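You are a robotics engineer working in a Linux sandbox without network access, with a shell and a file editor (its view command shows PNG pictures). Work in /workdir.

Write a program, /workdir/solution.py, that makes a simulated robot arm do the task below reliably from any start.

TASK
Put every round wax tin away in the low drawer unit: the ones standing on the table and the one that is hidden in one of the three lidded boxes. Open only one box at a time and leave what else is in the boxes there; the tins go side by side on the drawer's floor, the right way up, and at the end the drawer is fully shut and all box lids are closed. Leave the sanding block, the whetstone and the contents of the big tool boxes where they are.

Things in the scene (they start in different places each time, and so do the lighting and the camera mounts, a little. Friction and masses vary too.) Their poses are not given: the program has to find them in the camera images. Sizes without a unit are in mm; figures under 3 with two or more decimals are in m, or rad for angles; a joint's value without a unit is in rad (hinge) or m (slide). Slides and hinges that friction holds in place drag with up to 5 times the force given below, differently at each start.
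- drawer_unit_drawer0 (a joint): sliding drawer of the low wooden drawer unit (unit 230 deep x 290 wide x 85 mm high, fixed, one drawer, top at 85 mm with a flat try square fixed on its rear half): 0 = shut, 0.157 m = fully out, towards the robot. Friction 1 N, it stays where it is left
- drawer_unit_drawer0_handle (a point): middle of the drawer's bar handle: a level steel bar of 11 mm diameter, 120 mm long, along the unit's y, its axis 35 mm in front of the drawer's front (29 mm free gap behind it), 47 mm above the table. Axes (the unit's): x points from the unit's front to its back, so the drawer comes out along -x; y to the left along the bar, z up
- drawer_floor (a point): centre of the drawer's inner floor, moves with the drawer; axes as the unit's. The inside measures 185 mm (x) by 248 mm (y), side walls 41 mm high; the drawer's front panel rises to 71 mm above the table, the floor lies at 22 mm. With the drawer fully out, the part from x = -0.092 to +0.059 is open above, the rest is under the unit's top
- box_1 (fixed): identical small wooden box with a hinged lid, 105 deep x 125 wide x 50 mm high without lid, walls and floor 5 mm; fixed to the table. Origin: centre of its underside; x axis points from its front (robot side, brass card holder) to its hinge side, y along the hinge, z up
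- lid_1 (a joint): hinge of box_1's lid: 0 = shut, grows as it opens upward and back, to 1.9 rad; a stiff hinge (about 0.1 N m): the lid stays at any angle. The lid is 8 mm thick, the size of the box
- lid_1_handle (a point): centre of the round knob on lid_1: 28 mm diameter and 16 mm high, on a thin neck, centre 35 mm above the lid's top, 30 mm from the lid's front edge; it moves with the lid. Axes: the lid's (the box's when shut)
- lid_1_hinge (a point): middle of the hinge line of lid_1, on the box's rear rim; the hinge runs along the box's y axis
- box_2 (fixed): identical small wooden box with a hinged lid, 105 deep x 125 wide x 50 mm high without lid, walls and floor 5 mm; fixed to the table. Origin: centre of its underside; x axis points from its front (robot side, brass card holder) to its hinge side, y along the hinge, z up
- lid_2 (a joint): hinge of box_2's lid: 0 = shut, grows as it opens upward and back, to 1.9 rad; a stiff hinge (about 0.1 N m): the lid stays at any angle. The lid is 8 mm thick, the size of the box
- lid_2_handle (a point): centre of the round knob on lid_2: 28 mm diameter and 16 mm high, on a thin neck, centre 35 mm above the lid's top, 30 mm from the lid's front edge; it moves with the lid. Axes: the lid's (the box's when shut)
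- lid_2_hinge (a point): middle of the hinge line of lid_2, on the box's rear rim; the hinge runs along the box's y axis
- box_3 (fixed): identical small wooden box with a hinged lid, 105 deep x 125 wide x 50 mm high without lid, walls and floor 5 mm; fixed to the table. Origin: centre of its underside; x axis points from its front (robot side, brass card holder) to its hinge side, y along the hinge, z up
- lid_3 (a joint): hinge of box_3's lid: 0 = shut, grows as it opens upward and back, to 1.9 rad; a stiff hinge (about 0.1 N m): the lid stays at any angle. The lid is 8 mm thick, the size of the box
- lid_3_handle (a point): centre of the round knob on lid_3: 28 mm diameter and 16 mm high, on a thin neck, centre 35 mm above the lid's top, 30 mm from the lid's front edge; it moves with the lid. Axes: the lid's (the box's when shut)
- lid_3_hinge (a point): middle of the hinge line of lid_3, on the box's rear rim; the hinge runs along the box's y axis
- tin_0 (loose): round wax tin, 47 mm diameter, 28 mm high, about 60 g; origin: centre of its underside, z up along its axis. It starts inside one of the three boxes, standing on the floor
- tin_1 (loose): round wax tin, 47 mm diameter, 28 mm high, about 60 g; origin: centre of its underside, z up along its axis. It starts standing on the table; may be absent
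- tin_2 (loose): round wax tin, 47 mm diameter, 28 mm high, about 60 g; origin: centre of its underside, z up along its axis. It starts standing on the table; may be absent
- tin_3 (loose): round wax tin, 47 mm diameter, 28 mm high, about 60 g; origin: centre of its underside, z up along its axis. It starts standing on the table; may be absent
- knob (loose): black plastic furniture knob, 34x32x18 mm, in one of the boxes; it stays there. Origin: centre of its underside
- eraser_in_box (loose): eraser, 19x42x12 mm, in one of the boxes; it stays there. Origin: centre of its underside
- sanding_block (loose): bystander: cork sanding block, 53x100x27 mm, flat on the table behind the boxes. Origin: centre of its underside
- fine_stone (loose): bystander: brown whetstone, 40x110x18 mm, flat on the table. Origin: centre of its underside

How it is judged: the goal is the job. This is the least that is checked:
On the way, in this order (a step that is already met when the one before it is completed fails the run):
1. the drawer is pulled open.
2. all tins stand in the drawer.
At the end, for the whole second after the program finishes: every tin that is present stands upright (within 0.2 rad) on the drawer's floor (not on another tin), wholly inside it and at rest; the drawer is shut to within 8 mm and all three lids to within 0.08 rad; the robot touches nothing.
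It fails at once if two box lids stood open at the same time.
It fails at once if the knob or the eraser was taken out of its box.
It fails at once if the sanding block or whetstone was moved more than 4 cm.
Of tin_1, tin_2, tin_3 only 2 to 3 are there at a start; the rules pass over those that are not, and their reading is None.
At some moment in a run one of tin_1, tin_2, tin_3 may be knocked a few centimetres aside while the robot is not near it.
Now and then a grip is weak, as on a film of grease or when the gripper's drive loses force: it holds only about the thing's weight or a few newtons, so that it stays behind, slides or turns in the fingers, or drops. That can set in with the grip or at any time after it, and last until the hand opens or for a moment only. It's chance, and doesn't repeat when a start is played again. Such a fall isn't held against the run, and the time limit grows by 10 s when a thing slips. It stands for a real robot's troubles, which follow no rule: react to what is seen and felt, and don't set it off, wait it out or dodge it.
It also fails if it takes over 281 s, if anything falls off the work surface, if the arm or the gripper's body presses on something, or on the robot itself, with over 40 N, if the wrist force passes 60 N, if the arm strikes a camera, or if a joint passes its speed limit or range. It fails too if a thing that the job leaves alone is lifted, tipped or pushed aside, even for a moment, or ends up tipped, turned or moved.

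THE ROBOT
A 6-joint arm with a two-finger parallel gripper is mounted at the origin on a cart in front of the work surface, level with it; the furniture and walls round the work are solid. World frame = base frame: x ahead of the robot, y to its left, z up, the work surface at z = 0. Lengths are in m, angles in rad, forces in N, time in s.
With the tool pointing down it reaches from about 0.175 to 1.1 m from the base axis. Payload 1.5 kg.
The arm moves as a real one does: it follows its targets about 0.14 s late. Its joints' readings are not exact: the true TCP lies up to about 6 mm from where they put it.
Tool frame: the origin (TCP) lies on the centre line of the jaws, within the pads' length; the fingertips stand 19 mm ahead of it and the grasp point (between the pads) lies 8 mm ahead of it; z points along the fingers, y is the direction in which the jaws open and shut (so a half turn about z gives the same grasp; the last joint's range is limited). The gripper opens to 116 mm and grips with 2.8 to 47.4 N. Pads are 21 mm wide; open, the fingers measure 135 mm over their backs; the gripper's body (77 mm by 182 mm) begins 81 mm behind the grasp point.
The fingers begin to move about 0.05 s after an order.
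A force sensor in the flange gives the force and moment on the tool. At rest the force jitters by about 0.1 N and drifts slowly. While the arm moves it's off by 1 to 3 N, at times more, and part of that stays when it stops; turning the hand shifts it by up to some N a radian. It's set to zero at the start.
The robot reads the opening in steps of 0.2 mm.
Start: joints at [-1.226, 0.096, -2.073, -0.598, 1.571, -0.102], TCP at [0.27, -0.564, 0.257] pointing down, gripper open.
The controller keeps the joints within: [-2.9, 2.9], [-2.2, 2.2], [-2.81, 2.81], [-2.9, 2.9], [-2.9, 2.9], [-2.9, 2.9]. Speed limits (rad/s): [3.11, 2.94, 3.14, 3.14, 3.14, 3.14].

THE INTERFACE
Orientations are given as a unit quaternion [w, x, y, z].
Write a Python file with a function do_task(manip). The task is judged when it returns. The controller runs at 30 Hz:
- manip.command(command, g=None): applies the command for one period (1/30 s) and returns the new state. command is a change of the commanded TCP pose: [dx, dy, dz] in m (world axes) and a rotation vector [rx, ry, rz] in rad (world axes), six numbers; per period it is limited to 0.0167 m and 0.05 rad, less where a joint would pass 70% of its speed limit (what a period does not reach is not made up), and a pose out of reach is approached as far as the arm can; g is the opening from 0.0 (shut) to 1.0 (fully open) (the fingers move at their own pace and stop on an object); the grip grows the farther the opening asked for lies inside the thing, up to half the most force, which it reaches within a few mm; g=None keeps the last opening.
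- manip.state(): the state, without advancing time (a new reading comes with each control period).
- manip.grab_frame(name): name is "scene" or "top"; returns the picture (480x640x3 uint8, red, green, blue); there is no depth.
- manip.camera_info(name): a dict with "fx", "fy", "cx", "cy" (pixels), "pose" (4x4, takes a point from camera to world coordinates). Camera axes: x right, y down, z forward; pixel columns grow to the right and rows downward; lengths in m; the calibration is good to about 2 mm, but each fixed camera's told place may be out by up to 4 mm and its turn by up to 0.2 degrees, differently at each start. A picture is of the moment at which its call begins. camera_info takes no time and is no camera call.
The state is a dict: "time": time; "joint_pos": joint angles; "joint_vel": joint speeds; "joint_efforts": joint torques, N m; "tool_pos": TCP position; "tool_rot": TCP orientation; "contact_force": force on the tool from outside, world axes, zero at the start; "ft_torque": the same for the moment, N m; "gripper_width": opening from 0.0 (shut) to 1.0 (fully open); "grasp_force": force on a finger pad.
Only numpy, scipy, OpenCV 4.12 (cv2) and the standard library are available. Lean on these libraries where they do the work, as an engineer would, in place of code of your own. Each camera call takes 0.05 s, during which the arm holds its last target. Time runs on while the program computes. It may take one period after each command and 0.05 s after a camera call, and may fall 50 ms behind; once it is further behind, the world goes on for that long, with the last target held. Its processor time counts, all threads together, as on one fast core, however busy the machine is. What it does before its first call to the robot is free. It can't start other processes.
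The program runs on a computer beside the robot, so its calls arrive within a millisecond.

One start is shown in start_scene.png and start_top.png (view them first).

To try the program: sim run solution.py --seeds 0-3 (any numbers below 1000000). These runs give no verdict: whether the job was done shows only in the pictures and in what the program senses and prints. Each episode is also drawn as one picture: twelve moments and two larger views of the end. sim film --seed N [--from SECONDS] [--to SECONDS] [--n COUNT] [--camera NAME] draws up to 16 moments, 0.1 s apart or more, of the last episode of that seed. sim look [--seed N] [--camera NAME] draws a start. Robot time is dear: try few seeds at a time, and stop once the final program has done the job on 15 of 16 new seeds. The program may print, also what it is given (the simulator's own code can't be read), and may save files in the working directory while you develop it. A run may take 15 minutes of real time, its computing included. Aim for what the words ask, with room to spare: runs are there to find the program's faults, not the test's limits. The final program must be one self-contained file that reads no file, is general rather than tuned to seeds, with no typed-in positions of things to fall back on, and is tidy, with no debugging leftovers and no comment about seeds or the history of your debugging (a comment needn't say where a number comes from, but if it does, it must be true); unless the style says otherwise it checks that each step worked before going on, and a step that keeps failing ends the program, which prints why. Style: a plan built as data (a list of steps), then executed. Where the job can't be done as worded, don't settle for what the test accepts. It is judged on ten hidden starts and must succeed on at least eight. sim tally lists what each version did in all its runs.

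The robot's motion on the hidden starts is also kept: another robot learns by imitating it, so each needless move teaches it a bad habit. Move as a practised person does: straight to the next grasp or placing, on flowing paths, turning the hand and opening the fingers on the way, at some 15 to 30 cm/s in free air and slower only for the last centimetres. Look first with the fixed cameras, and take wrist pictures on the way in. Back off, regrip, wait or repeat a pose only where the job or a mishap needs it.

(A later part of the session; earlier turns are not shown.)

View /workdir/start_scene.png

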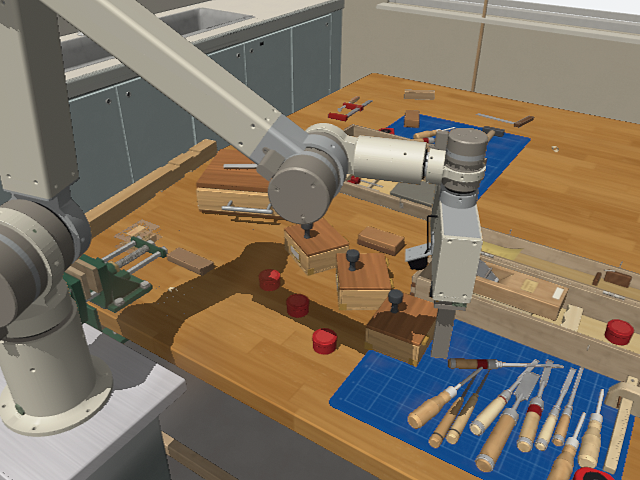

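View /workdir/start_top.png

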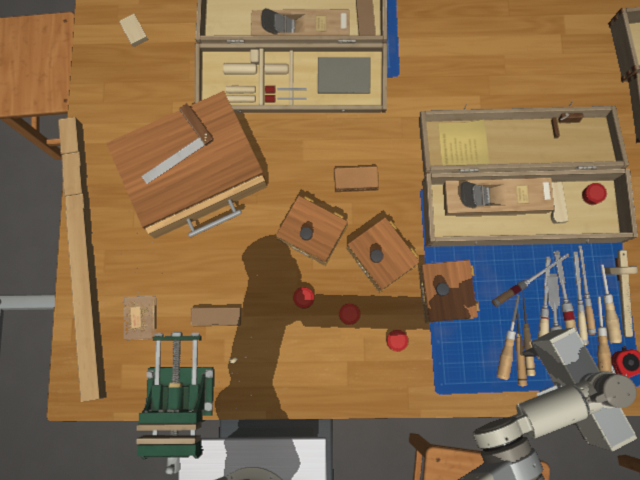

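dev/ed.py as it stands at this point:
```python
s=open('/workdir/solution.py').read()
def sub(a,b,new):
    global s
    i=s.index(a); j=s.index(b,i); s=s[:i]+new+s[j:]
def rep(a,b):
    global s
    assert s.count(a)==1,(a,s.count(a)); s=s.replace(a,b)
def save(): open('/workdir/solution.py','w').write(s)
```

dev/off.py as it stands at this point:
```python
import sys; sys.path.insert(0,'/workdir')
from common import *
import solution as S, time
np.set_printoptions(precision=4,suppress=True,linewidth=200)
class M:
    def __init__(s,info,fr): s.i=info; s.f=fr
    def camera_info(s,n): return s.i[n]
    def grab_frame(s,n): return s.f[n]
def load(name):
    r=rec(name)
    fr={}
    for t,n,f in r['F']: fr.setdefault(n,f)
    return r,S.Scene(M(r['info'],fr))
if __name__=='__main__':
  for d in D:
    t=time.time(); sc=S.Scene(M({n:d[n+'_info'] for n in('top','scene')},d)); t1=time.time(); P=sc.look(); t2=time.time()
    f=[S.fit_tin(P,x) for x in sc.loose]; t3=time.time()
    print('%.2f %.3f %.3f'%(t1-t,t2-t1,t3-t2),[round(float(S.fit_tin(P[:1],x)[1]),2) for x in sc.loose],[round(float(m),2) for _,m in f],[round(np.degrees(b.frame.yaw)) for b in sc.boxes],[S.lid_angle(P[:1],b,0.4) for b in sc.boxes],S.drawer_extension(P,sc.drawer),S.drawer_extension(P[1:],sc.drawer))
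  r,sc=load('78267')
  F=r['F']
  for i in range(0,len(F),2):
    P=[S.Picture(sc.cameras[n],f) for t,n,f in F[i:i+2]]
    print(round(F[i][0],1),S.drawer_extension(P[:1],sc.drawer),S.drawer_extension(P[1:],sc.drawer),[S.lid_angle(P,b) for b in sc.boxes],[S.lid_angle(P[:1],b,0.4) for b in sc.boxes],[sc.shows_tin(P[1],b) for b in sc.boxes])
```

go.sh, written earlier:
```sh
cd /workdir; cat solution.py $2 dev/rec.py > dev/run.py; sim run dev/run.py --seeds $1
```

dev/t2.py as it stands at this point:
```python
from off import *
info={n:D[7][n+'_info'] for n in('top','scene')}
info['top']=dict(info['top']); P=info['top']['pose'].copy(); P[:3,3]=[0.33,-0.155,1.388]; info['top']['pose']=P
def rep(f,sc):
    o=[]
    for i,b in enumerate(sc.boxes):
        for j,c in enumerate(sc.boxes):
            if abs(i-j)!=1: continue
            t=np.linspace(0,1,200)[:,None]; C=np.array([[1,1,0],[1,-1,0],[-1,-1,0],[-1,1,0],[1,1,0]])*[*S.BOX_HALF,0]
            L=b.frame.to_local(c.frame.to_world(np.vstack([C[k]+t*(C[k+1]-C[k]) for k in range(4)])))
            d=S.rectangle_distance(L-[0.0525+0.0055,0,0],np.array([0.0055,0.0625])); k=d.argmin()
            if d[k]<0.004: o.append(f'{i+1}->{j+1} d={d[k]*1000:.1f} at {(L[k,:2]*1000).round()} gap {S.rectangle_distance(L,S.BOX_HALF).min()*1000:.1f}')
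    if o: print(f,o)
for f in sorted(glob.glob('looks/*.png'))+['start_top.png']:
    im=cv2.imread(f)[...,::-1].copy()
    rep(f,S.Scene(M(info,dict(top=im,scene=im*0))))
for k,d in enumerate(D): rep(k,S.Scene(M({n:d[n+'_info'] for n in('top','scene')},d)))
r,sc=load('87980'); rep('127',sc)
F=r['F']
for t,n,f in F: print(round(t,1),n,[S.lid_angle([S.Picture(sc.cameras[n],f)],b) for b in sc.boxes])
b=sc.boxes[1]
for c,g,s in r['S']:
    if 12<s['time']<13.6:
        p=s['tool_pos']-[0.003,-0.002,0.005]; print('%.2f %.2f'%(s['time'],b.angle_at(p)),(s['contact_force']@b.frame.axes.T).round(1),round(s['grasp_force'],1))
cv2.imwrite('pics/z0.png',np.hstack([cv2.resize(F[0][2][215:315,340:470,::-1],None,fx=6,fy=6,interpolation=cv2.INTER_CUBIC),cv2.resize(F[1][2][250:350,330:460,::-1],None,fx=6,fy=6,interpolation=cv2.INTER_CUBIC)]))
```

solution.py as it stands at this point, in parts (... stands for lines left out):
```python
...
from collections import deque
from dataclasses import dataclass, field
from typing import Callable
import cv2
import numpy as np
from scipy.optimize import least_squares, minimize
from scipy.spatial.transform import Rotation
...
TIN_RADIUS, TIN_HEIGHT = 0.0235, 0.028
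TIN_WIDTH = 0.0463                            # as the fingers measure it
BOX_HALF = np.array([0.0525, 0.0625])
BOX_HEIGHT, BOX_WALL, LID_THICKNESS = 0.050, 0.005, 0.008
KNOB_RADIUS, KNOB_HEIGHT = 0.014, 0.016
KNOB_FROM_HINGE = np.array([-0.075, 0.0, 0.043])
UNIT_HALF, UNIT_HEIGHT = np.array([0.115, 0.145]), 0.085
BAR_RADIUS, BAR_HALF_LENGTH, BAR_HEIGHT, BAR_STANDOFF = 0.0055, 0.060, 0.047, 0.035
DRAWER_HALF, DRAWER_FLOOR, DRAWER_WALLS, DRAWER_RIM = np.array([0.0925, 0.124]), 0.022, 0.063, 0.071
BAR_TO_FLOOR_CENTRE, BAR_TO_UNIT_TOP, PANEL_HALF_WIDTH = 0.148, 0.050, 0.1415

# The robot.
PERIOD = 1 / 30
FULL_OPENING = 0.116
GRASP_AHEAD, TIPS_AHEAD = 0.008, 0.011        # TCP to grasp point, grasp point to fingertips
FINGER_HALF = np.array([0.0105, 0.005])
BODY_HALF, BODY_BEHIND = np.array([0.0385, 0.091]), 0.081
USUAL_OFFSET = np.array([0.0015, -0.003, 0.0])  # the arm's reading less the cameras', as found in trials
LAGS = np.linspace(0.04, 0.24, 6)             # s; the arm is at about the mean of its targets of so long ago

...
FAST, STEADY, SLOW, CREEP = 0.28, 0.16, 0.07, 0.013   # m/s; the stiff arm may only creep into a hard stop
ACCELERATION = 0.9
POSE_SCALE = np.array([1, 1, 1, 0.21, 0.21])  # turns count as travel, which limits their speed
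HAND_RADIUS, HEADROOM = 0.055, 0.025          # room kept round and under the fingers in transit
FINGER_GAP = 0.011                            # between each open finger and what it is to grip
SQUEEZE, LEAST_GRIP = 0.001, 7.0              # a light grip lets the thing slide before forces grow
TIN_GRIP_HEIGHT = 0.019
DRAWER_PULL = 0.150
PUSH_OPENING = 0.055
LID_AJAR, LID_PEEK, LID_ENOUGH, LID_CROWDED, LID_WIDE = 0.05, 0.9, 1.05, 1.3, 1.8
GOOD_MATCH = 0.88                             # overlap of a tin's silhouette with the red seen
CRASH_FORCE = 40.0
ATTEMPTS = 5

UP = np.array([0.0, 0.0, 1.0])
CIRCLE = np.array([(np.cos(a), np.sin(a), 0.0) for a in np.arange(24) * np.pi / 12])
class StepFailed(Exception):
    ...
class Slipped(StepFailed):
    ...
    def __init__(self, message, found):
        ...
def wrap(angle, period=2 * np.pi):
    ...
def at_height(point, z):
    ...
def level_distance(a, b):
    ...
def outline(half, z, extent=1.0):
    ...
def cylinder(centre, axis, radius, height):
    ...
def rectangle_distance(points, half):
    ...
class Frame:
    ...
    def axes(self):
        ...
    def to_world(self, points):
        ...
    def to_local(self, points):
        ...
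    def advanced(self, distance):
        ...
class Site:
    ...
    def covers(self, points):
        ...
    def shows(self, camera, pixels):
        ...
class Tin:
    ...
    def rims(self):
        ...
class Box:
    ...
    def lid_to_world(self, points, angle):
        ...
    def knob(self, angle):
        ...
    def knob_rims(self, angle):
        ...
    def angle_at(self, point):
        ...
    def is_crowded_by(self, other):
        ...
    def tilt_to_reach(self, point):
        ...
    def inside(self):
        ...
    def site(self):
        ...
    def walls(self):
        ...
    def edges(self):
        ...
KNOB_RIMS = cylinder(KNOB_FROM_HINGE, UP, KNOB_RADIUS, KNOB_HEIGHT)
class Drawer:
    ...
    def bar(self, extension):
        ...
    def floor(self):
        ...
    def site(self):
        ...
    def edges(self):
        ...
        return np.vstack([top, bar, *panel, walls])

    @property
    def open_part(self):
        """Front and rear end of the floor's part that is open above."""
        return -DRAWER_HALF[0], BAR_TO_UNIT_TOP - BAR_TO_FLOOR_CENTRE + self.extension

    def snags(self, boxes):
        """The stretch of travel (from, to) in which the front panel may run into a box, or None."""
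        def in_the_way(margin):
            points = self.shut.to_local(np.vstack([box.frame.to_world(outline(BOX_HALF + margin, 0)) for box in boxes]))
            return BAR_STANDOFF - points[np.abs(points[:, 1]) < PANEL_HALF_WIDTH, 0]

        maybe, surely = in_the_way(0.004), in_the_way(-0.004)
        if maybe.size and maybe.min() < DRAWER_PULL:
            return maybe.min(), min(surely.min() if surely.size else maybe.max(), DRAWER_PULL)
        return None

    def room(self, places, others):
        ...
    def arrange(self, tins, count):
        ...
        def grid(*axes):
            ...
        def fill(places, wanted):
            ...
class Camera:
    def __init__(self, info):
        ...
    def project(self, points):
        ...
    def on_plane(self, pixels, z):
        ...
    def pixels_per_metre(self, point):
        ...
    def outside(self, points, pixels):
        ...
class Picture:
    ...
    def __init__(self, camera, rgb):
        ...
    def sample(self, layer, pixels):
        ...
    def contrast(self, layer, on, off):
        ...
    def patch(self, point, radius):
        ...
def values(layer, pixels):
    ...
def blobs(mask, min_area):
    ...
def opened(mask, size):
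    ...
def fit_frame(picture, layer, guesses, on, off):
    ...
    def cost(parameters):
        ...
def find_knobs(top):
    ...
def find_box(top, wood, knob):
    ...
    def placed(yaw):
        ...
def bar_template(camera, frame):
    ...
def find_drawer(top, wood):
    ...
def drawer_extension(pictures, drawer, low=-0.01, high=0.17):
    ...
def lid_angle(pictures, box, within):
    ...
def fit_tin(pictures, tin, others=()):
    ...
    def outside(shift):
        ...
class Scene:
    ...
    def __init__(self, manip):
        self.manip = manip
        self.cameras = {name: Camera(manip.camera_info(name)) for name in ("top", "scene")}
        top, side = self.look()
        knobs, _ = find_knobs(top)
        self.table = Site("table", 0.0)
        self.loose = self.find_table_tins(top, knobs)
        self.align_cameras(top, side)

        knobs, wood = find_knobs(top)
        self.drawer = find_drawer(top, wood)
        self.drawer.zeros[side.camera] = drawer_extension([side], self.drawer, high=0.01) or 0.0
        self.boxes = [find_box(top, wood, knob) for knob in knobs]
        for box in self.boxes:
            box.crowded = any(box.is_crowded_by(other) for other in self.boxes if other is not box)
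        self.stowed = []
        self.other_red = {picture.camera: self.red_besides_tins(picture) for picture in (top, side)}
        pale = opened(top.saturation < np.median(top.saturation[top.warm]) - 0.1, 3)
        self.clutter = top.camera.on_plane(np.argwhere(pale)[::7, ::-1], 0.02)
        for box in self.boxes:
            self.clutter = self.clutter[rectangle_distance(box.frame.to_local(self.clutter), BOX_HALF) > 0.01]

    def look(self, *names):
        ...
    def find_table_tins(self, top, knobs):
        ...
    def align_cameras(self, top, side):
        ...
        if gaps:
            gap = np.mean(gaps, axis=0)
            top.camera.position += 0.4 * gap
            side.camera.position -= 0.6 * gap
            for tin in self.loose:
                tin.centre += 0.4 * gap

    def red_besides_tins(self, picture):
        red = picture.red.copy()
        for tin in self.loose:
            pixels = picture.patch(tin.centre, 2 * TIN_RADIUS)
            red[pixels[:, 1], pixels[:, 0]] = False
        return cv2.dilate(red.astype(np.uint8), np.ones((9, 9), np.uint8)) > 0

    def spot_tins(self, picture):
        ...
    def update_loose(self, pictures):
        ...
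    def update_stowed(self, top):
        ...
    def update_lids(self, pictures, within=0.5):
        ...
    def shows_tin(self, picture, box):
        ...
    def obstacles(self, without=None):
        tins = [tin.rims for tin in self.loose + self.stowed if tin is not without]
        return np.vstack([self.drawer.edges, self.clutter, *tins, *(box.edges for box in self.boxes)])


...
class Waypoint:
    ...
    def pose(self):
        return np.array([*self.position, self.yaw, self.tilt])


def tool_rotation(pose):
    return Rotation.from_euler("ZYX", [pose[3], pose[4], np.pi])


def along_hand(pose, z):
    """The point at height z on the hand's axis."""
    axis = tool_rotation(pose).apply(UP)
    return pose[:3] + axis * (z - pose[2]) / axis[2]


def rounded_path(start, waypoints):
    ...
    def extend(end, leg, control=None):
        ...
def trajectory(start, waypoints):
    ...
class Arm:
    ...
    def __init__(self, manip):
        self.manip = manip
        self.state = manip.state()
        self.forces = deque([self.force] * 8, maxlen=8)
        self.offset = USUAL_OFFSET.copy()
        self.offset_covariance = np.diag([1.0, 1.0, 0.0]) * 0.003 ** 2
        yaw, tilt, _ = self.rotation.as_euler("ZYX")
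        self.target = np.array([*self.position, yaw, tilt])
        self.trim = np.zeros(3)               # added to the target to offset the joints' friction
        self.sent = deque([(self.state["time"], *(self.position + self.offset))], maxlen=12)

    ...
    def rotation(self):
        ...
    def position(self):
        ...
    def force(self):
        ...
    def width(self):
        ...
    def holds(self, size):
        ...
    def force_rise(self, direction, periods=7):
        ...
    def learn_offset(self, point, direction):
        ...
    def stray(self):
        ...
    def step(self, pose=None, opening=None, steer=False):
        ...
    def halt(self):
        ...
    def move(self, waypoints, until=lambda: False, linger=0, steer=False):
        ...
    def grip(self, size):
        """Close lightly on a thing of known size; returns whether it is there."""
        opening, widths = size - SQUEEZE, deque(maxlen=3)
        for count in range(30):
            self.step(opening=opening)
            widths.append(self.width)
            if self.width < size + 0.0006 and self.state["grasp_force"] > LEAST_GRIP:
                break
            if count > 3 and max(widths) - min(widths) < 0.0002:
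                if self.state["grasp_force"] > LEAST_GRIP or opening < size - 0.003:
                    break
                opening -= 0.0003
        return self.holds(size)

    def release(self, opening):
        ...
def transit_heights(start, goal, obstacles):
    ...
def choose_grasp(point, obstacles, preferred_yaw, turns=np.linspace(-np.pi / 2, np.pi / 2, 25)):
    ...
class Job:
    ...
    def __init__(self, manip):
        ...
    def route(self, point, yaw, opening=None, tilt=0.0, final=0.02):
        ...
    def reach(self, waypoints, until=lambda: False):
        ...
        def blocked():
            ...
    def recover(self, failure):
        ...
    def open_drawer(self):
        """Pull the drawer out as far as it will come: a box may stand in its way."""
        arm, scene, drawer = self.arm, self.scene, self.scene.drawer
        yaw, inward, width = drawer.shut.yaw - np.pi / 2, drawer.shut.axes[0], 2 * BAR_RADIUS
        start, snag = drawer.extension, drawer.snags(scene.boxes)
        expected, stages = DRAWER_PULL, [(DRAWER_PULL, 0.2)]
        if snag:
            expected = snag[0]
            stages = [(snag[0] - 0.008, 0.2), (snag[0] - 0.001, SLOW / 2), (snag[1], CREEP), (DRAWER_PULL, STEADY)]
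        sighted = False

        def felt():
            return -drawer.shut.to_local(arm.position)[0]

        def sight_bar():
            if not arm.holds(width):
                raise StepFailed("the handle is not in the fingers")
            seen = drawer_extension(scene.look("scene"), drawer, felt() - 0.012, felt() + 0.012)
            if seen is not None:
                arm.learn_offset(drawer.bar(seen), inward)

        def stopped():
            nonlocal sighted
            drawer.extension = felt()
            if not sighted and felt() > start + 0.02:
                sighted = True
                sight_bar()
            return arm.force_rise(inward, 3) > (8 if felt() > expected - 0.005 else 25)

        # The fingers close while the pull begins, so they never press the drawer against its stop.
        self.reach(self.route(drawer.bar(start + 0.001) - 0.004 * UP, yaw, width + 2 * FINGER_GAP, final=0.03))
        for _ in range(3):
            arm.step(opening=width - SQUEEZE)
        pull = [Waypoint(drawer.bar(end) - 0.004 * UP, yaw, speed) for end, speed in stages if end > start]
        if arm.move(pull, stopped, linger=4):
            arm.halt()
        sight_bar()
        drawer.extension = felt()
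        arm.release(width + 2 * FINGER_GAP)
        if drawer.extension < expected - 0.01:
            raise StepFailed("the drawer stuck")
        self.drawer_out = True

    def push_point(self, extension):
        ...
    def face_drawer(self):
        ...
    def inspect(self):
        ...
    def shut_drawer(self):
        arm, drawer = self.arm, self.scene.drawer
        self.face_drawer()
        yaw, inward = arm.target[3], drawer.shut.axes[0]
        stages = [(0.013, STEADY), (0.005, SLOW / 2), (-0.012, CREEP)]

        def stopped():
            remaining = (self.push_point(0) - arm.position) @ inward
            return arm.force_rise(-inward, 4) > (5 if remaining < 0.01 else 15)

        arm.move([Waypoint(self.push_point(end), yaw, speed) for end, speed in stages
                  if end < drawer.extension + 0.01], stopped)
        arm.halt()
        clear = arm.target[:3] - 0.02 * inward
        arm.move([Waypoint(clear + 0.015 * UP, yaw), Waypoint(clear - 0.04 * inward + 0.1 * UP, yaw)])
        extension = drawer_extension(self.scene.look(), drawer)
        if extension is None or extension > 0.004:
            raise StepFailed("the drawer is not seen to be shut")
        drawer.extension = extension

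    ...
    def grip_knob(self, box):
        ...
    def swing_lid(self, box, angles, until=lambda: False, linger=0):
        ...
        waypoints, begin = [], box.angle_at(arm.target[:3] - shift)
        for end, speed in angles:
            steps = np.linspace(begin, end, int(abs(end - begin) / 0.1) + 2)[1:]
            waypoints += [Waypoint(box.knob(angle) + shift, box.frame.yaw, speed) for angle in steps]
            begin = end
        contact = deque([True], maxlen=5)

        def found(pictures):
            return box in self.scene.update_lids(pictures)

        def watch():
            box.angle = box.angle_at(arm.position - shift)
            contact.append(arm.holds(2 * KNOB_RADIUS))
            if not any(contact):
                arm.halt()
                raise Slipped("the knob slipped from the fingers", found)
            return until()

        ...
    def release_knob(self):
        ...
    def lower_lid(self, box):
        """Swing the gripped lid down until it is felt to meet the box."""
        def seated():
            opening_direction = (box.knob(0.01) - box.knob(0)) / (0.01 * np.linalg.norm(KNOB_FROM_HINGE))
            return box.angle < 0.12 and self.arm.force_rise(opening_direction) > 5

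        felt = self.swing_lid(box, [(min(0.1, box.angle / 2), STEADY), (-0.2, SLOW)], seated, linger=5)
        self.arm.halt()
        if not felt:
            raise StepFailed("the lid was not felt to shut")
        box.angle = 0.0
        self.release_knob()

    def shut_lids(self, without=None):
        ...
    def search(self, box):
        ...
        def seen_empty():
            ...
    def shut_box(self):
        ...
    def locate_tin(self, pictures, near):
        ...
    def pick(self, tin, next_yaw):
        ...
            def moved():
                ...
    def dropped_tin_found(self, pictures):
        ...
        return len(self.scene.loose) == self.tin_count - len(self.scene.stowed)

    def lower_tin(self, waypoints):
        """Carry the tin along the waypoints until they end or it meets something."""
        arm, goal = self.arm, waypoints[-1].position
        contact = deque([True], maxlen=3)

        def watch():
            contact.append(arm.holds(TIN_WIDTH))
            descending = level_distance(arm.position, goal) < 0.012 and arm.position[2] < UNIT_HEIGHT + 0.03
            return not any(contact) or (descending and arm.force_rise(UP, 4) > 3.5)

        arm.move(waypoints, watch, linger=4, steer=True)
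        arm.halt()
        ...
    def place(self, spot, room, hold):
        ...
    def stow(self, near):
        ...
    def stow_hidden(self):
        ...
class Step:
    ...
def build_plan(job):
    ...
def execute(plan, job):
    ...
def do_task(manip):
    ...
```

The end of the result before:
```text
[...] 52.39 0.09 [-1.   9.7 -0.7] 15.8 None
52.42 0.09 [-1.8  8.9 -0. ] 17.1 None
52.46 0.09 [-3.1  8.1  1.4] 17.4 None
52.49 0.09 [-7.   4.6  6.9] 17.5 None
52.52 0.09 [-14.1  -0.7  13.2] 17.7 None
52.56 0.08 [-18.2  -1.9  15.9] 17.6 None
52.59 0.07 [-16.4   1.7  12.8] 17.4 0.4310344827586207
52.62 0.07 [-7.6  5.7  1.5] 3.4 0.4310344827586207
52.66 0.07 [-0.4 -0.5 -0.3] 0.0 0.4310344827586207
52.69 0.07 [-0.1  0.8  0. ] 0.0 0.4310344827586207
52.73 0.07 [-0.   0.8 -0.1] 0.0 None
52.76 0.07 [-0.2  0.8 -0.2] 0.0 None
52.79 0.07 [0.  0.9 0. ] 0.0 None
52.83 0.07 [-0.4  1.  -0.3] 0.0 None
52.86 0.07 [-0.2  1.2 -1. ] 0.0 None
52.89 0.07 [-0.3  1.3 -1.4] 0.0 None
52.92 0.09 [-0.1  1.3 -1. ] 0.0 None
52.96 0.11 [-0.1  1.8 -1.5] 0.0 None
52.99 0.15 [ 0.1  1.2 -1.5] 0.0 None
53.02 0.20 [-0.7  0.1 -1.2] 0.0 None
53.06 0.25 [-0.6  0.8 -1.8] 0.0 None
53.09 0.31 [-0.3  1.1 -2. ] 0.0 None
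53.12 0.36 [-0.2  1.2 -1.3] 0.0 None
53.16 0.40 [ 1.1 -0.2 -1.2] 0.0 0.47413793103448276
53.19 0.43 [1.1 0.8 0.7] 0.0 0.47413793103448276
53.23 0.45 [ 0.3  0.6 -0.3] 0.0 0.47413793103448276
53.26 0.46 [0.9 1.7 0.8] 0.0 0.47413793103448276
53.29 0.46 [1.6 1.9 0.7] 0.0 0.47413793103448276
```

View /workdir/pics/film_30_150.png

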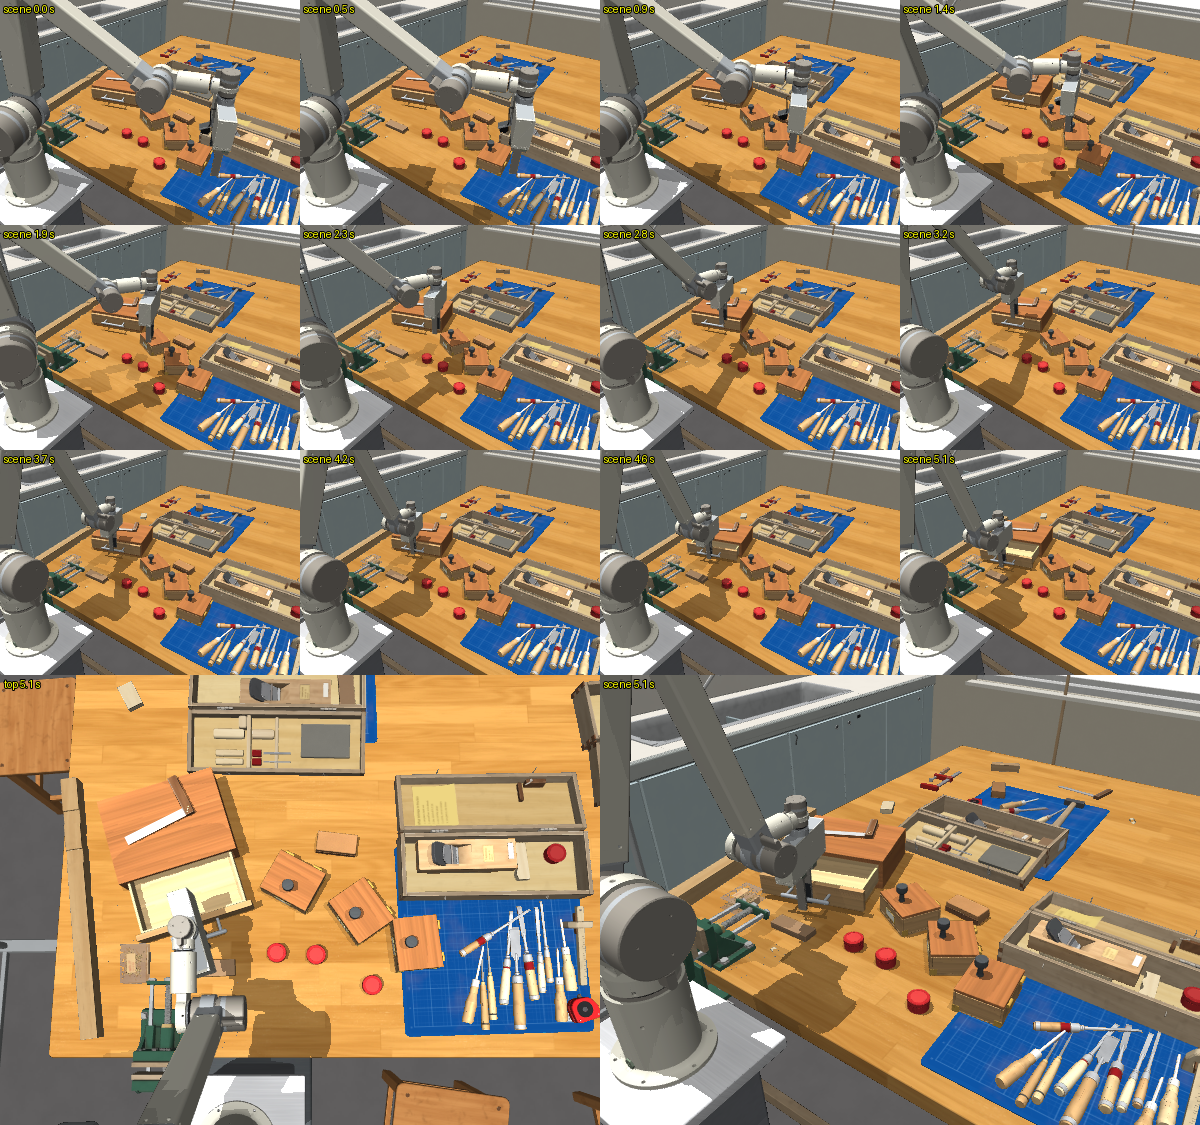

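```bash
cd /workdir/dev; python3 - <<'E'
from ed import *
sub("    def snags(","    def room(",'''    def snags(self, things):
        """Stretches of travel (from, to) in which the front panel may run into one of the things."""
        stretches = []
        for points in things:
            x, y, _ = self.shut.to_local(points).T
            travel, overlap = BAR_STANDOFF - x, PANEL_HALF_WIDTH - np.abs(y)
            maybe, surely = travel[overlap > -0.003], travel[overlap > 0.003]
            if maybe.size and maybe.min() < DRAWER_PULL + 0.003:
                stretches.append((maybe.min() - 0.003, (surely.min() if surely.size else maybe.max()) + 0.005))
        return stretches

''')
sub("        pale = opened(","    def look(",'''        self.clutter = self.find_clutter(top)

''')
rep('''    def red_besides_tins(''','''    def find_clutter(self, top):
        """The outlines of other things on the bench in front of the drawer unit: they are paler than it is."""
        pale = opened(top.saturation < np.median(top.saturation[top.warm]) - 0.08, 3)
        things = []
        for contour in cv2.findContours(pale, cv2.RETR_LIST, cv2.CHAIN_APPROX_NONE)[0]:
            points = top.camera.on_plane(contour[:, 0], 0.0)
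            keep = self.drawer.shut.to_local(points)[:, 0] < -0.01
            for box in self.boxes:
                keep &= rectangle_distance(box.frame.to_local(points), BOX_HALF) > 0.01
            if keep.sum() > 15:
                things.append(points[keep] + CLUTTER_HEIGHT * UP)
        return things

    def red_besides_tins(''')
rep("self.drawer.edges, self.clutter,","self.drawer.edges, *self.clutter,")
rep("\n\n# The robot.","\nCLUTTER_HEIGHT = 0.025                        # assumed for whatever else lies near the work\n\n# The robot.")
rep('''def along_hand(''','''def speed_before(distance):
    """The speed allowed at some distance before a hard stop."""
    return min(CREEP + 5 * max(distance, 0.0), 0.2)


def along_hand(''')
sub("        start, snag = drawer.extension","        sighted = False",'''        start = drawer.extension
        snags = drawer.snags([box.walls for box in scene.boxes] + scene.clutter)
        expected = min([begin for begin, _ in snags] + [DRAWER_PULL])
''')
rep('''        pull = [Waypoint(drawer.bar(end) - 0.004 * UP, yaw, speed) for end, speed in stages if end > start]
''','''        pull = [Waypoint(drawer.bar(to) - 0.004 * UP, yaw,
                         speed_before(min((begin - to for begin, end in snags if to < end), default=np.inf)))
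                for to in np.linspace(start + 0.001, DRAWER_PULL, 50)[1:]]
''')
rep("arm.step(opening=width - SQUEEZE)\n        pull","arm.step(opening=width - SQUEEZE / 2)\n        pull")
rep('''        stages = [(0.013, STEADY), (0.005, SLOW / 2), (-0.012, CREEP)]
''','')
rep('''        arm.move([Waypoint(self.push_point(end), yaw, speed) for end, speed in stages
                  if end < drawer.extension + 0.01], stopped)
''','''        arm.move([Waypoint(self.push_point(to), yaw, min(speed_before(to - 0.002), STEADY))
                  for to in np.linspace(drawer.extension + 0.01, -0.012, 60)], stopped)
''')
sub("        def seated():","        box.angle = 0.0",'''        def seated():
            upwards = box.knob(box.angle + 0.001) - box.knob(box.angle)
            return box.angle < 0.12 and (self.arm.force - self.arm.idle_force) @ upwards / np.linalg.norm(upwards) > 12

        felt = self.swing_lid(box, [(min(0.1, box.angle / 2), STEADY), (-0.2, SLOW)], seated, linger=5)
        self.arm.halt()
        if not felt:
            raise Slipped("the lid was not felt to shut", lambda pictures: box in self.scene.update_lids(pictures))
''')
sub("        def found(pictures):","        def watch():\n            box.angle","")
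rep('Slipped("the knob slipped from the fingers", found)','Slipped("the knob slipped from the fingers", lambda pictures: box in self.scene.update_lids(pictures))')
rep("        opening, widths = size - SQUEEZE, deque(maxlen=3)\n","        self.idle_force = self.force\n        opening, widths = size - SQUEEZE, deque(maxlen=3)\n")
rep("        self.offset = USUAL","        self.idle_force = self.force          # the sensor's reading just before the last grip\n        self.offset = USUAL")
rep("= 0.05, 0.9, 1.05","= 0.035, 0.9, 1.05")
save()
E
cd ..; cat > dev/t2.py <<'E'
from off import *
info={n:D[7][n+'_info'] for n in('top','scene')}
info['top']=dict(info['top']); P=info['top']['pose'].copy(); P[:3,3]=[0.33,-0.155,1.388]; info['top']['pose']=P
o=[]
def rep(f,sc,im):
    a=sc.drawer.snags([b.walls for b in sc.boxes]); b=sc.drawer.snags(sc.clutter)
    print(f,(np.array(a)*1000).round().tolist(),(np.array(b)*1000).round().tolist())
    im=im[...,::-1].copy()
    for c in sc.clutter:
        uv=sc.cameras['top'].project(c*[1,1,0]).round().astype(int); im[uv[:,1].clip(0,479),uv[:,0].clip(0,639)]=(255,0,0)
    uv=sc.cameras['top'].project(sc.drawer.shut.to_world([(0.035,0.1415,0),(-0.115,0.1415,0),(-0.115,-0.1415,0),(0.035,-0.1415,0)])).round().astype(int); cv2.polylines(im,[uv],False,(0,255,0))
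    o.append(im[180:360,80:320])
for f in sorted(glob.glob('looks/*.png'))+['start_top.png']:
    im=cv2.imread(f)[...,::-1].copy()
    rep(f,S.Scene(M(info,dict(top=im,scene=im*0))),im)
for k,d in enumerate(D): rep(k,S.Scene(M({n:d[n+'_info'] for n in('top','scene')},d)),d['top'])
cv2.imwrite('pics/z0.png',np.vstack([np.hstack(o[i:i+8]) for i in range(0,64,8)]))
r,sc=load('90081'); rep('150',sc,r['F'][0][2])
E
python3 dev/t2.py
```

View /workdir/pics/z0.png

```text
looks/100.png [] []
looks/101.png [[87.0, 102.0]] []
looks/102.png [] []
looks/103.png [[73.0, 86.0]] []
looks/104.png [] []
looks/105.png [] [[140.0, 237.0]]
looks/106.png [[72.0, 85.0]] []
looks/107.png [[107.0, 122.0]] []
looks/108.png [] []
looks/109.png [] [[140.0, 240.0]]
looks/110.png [[106.0, 119.0]] []
looks/111.png [[76.0, 90.0]] []
looks/112.png [] [[127.0, 137.0]]
looks/113.png [[54.0, 69.0]] []
looks/114.png [[71.0, 84.0]] []
looks/115.png [[126.0, 139.0]] []
looks/116.png [[114.0, 127.0]] []
looks/117.png [[84.0, 97.0]] []
looks/118.png [] [[148.0, 158.0]]
looks/119.png [] []
looks/120.png [[70.0, 85.0]] []
looks/121.png [[73.0, 86.0]] []
looks/122.png [[77.0, 90.0]] []
looks/123.png [[78.0, 91.0]] []
looks/124.png [[101.0, 114.0]] []
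looks/125.png [[116.0, 132.0]] []
looks/126.png [[143.0, 151.0]] []
looks/127.png [[72.0, 85.0]] []
looks/128.png [[116.0, 132.0]] []
looks/129.png [[65.0, 78.0]] []
looks/130.png [[67.0, 80.0]] []
looks/131.png [[114.0, 127.0]] [[143.0, 238.0]]
looks/132.png [[102.0, 113.0]] []
looks/133.png [[111.0, 127.0]] []
looks/134.png [[101.0, 114.0]] []
looks/135.png [[92.0, 104.0]] []
looks/136.png [[50.0, 63.0]] []
looks/137.png [[90.0, 105.0]] []
looks/138.png [[99.0, 111.0]] []
looks/139.png [] [[138.0, 235.0]]
looks/140.png [] []
looks/141.png [] [[148.0, 158.0]]
looks/142.png [[46.0, 59.0]] []
looks/143.png [] []
looks/144.png [[100.0, 116.0]] []
looks/145.png [[76.0, 93.0]] []
looks/146.png [[98.0, 106.0]] []
looks/147.png [] []
looks/148.png [[90.0, 103.0]] []
looks/149.png [[82.0, 98.0]] []
looks/150.png [] [[121.0, 131.0]]
start_top.png [[89.0, 101.0]] []
0 [[81.0, 92.0]] []
1 [[134.0, 146.0]] []
2 [[87.0, 102.0]] []
3 [[76.0, 84.0]] []
4 [] []
5 [] [[148.0, 246.0]]
6 [[75.0, 90.0]] []
7 [] [[141.0, 153.0]]
8 [] []
9 [[76.0, 92.0]] []
10 [[109.0, 120.0]] []
11 [] [[132.0, 229.0]]
150 [] [[122.0, 132.0]]
```

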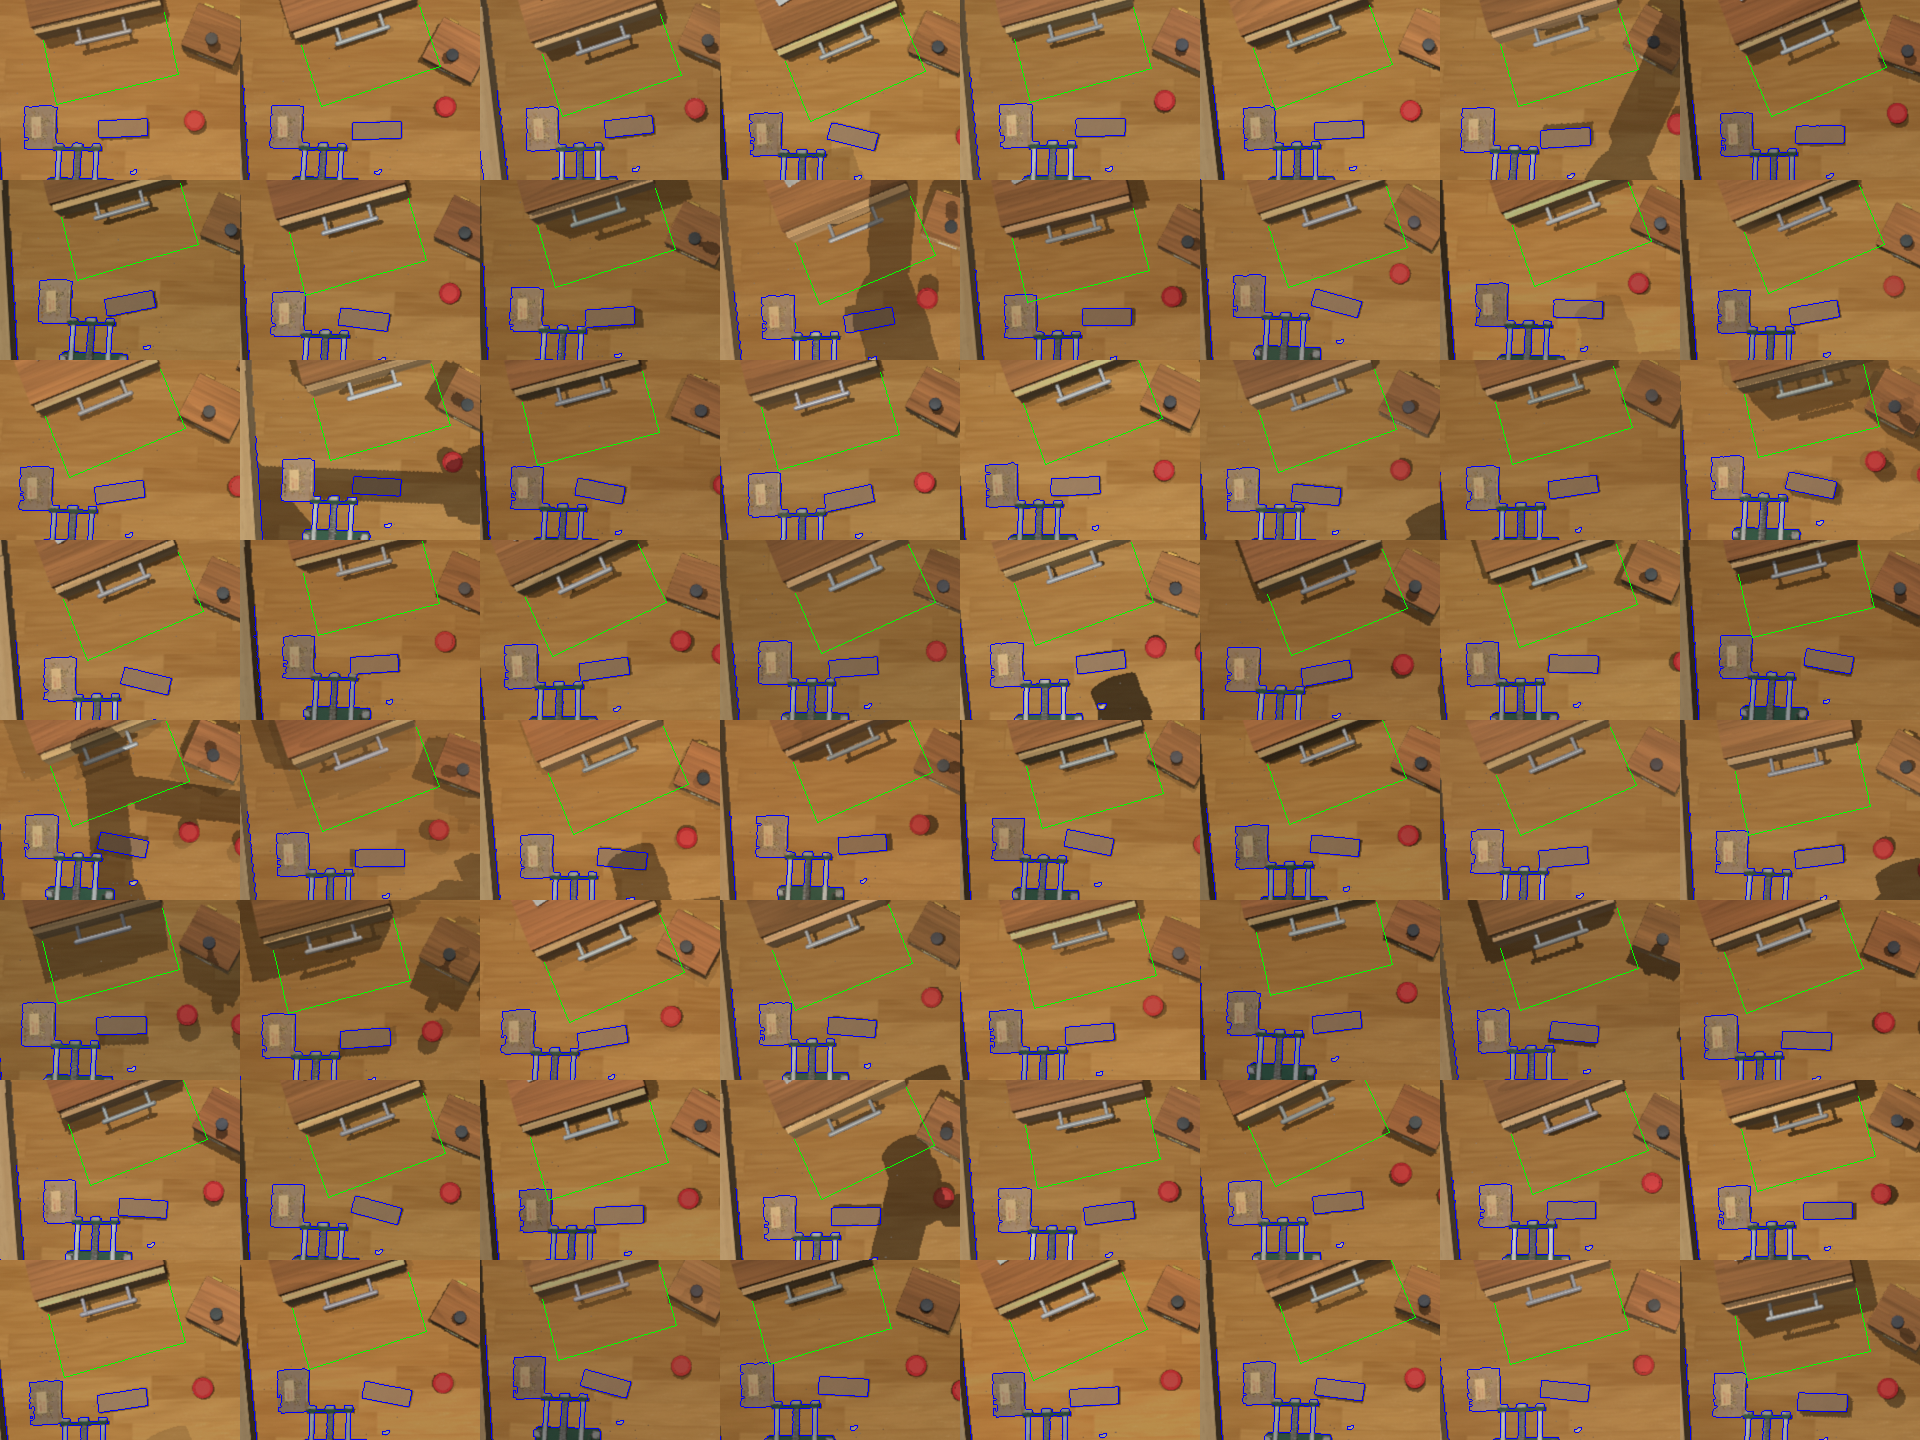

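```bash
cd /workdir/dev; python3 - <<'E'
from ed import *
rep('''        snags = drawer.snags([box.walls for box in scene.boxes] + scene.clutter)
        expected = min([begin for begin, _ in snags] + [DRAWER_PULL])
''','''        furthest = min([begin - 0.002 for begin, _ in drawer.snags(scene.clutter)] + [DRAWER_PULL])
        snags = drawer.snags([box.walls for box in scene.boxes])
        expected = min([begin for begin, _ in snags] + [furthest])
''')
rep("start + 0.001, DRAWER_PULL, 50","start + 0.001, furthest, 50")
rep('"""Pull the drawer out as far as it will come: a box may stand in its way."""','"""Pull the drawer out as far as it will come: short of any clutter, or gently up to a box in its way."""')
save()
E
cd ..; cat >> dev/log.py <<'E'
_od=Job.open_drawer
def _o(s):
    print('   snags',np.array(s.scene.drawer.snags([b.walls for b in s.scene.boxes]))*1000); _od(s); print('   ext %.1f'%(s.scene.drawer.extension*1000))
Job.open_drawer=_o
E
bash dev/go.sh 147-150 dev/log.py | grep -v -e resid -e ': done'
```

```text
seed 147: ran (52.37 s, 0.15 s of it while the program computed)
  peaks (forces smoothed over 0.04 s; joint_speed as a share of its limit): {'wrist_N': 33.63, 'joint_speed': 0.35}
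  printed:
      0.00 /workdir/data/s87008.pkl
      0.00    snags []
      5.42    ext 147.9
     17.62    lids [(0.0, 0.0, ''), (0.0, 0.0, ''), (1.76, None, '')]
     17.62    grasp [ 0.427 -0.441  0.024] turn 0.00 open 0.069
     20.02    spot [-0.021  0.089 -1.571] room 12.0 ext 147.9 hold [3.158 0.    0.562] grip 8.4 tilt 0.00
     24.02    lids [(0.0, 0.0, ''), (0.0, 0.0, ''), (1.76, 1.75, '')]
     29.90    grasp [ 0.37  -0.331  0.019] turn 0.00 open 0.069
     32.05    spot [-0.021  0.03  -1.571] room 12.0 ext 147.9 hold [ 1.525 -0.    -0.447] grip 10.1 tilt 0.00
     35.38    grasp [ 0.437 -0.11   0.019] turn 0.00 open 0.069
     38.10    spot [-0.021 -0.03  -1.571] room 12.0 ext 147.9 hold [-0.515  0.    -0.66 ] grip 9.5 tilt 0.00
     40.57    grasp [ 0.426 -0.212  0.019] turn 0.00 open 0.069
     43.48    spot [-0.021 -0.089 -1.571] room 12.0 ext 147.9 hold [ 1.147  0.    -0.126] grip 9.4 tilt 0.00
     47.95    stowed [-21.344 -89.713] err [-0.948 -1.47 ] 0.99
     47.95    stowed [-20.67  -29.659] err [-0.877 -0.686] 0.97
     47.95    stowed [-22.548  28.327] err [ 0.147 -1.863] 0.98
     47.95    stowed [-21.169  87.655] err [ 0.654 -1.597] 0.98
     50.87 all tins are put away
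seed 148: ran (48.16 s, 0.21 s of it while the program computed)
  peaks (forces smoothed over 0.04 s; joint_speed as a share of its limit): {'wrist_N': 35.83, 'joint_speed': 0.37}
  printed:
      0.00 /workdir/data/s95465.pkl
      0.00    snags [[ 98.962 111.518]]
      5.81    ext 102.2
     13.61    lids [(0.0, 0.0, ''), (1.76, None, ''), (0.0, 0.0, '')]
     13.61    grasp [ 0.543 -0.294  0.024] turn 0.00 open 0.065
     15.97    spot [-0.044  0.089 -1.571] room 12.0 ext 102.2 hold [ 3.585 -0.     0.782] grip 9.1 tilt 0.00
     19.44    lids [(0.0, 0.0, ''), (1.76, 1.74, ''), (0.0, 0.0, '')]
     24.73    grasp [ 0.387 -0.213  0.019] turn 0.00 open 0.069
     27.14    spot [-0.044  0.03  -1.571] room 12.0 ext 102.2 hold [ 1.954  0.    -0.224] grip 11.4 tilt 0.00
     30.07    grasp [ 0.438 -0.1    0.019] turn 0.00 open 0.069
     32.73    spot [-0.044 -0.03  -1.571] room 12.0 ext 102.2 hold [-0.256  0.    -0.676] grip 9.4 tilt 0.00
     35.19    grasp [ 0.31  -0.374  0.019] turn 0.00 open 0.069
     38.91    spot [-0.044 -0.089 -1.571] room 12.0 ext 102.2 hold [-0.946  0.    -1.252] grip 10.6 tilt 0.00
     44.17    stowed [-44.692 -88.85 ] err [-0.164 -1.291] 1.0
     44.17    stowed [-42.759 -29.912] err [ 0.721 -1.476] 0.99
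     44.17    stowed [-45.152  29.187] err [-0.574 -1.475] 0.96
     44.17    stowed [-43.974  87.616] err [ 2.359 -2.021] 0.99
     46.66 all tins are put away
seed 149: ran (47.19 s, 0.21 s of it while the program computed)
  peaks (forces smoothed over 0.04 s; joint_speed as a share of its limit): {'wrist_N': 33.14, 'joint_speed': 0.38}
  printed:
      0.00 /workdir/data/s95846.pkl
      0.00    snags [[ 88.897 104.582]]
      6.01    ext 93.7
     13.94    lids [(0.0, 0.0, ''), (1.76, 1.86, ''), (0.0, 0.0, '')]
     13.94    grasp [ 0.552 -0.295  0.024] turn 0.00 open 0.069
     16.27    spot [-0.048  0.087 -1.571] room 10.6 ext 93.7 hold [3.525 0.    0.783] grip 7.5 tilt 0.00
     19.68    lids [(0.0, 0.0, ''), (1.86, 1.76, ''), (0.0, 0.0, '')]
     24.96    grasp [ 0.43  -0.212  0.019] turn 0.00 open 0.069
     27.18    spot [-0.048  0.029 -1.571] room 10.6 ext 93.7 hold [-0.016  0.    -0.828] grip 9.5 tilt 0.00
     30.01    grasp [ 0.454 -0.111  0.019] turn 0.00 open 0.069
     32.62    spot [-0.048 -0.029 -1.571] room 10.6 ext 93.7 hold [-0.432  0.    -0.734] grip 9.5 tilt 0.00
     35.02    grasp [ 0.365 -0.326  0.019] turn 0.00 open 0.069
     38.21    spot [-0.048 -0.087 -1.571] room 10.6 ext 93.7 hold [-1.319  0.    -1.336] grip 8.5 tilt 0.00
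     43.21    stowed [-49.066 -85.86 ] err [-0.261 -0.405] 0.99
     43.21    stowed [-47.781 -29.435] err [ 0.15  -1.265] 0.99
     43.21    stowed [-52.058  28.15 ] err [-2.239 -2.019] 0.97
     43.21    stowed [-50.99   87.327] err [-0.208 -0.868] 0.99
     45.69 all tins are put away
seed 150: ran (48.23 s, 0.08 s of it while the program computed)
  peaks (forces smoothed over 0.04 s; joint_speed as a share of its limit): {'wrist_N': 35.98, 'joint_speed': 0.35}
  printed:
      0.00 /workdir/data/s90081.pkl
      0.00    snags []
      5.18    ext 118.4
     13.78    lids [(0.0, 0.01, ''), (0.0, 0.01, 'crowded'), (1.78, None, '')]
     13.78    grasp [ 0.463 -0.427  0.024] turn 0.00 open 0.069
     16.42    spot [-0.036  0.089 -1.571] room 12.0 ext 118.4 hold [ 1.919 -0.    -0.301] grip 10.3 tilt 0.00
     20.42    lids [(0.01, 0.01, ''), (0.01, 0.0, 'crowded'), (1.78, 1.78, '')]
     26.30    grasp [ 0.362 -0.324  0.019] turn 0.00 open 0.069
     28.48    spot [-0.036  0.03  -1.571] room 12.0 ext 118.4 hold [ 1.565  0.    -0.292] grip 8.4 tilt 0.00
     31.85    grasp [ 0.441 -0.095  0.019] turn 0.00 open 0.069
     34.50    spot [-0.036 -0.03  -1.571] room 12.0 ext 118.4 hold [-0.491  0.    -0.685] grip 11.0 tilt 0.00
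     36.93    grasp [ 0.435 -0.191  0.019] turn 0.00 open 0.069
     39.78    spot [-0.036 -0.089 -1.571] room 12.0 ext 118.4 hold [ 0.485  0.    -0.39 ] grip 11.0 tilt 0.00
     44.12    stowed [-34.602 -90.94 ] err [ 0.409 -2.817] 0.99
     44.12    stowed [-33.515 -30.438] err [ 1.07 -1.4 ] 0.97
     44.12    stowed [-35.275  28.203] err [ 2.107 -2.851] 0.99
     44.12    stowed [-34.754  86.939] err [ 3.377 -2.662] 0.97
     46.73 all tins are put away
seed 147 drawn, picture: /workdir/pics/film_34_147.png
seed 148 drawn, picture: /workdir/pics/film_34_148.png
seed 149 drawn, picture: /workdir/pics/film_34_149.png
seed 150 drawn, picture: /workdir/pics/film_34_150.png
4 run
```

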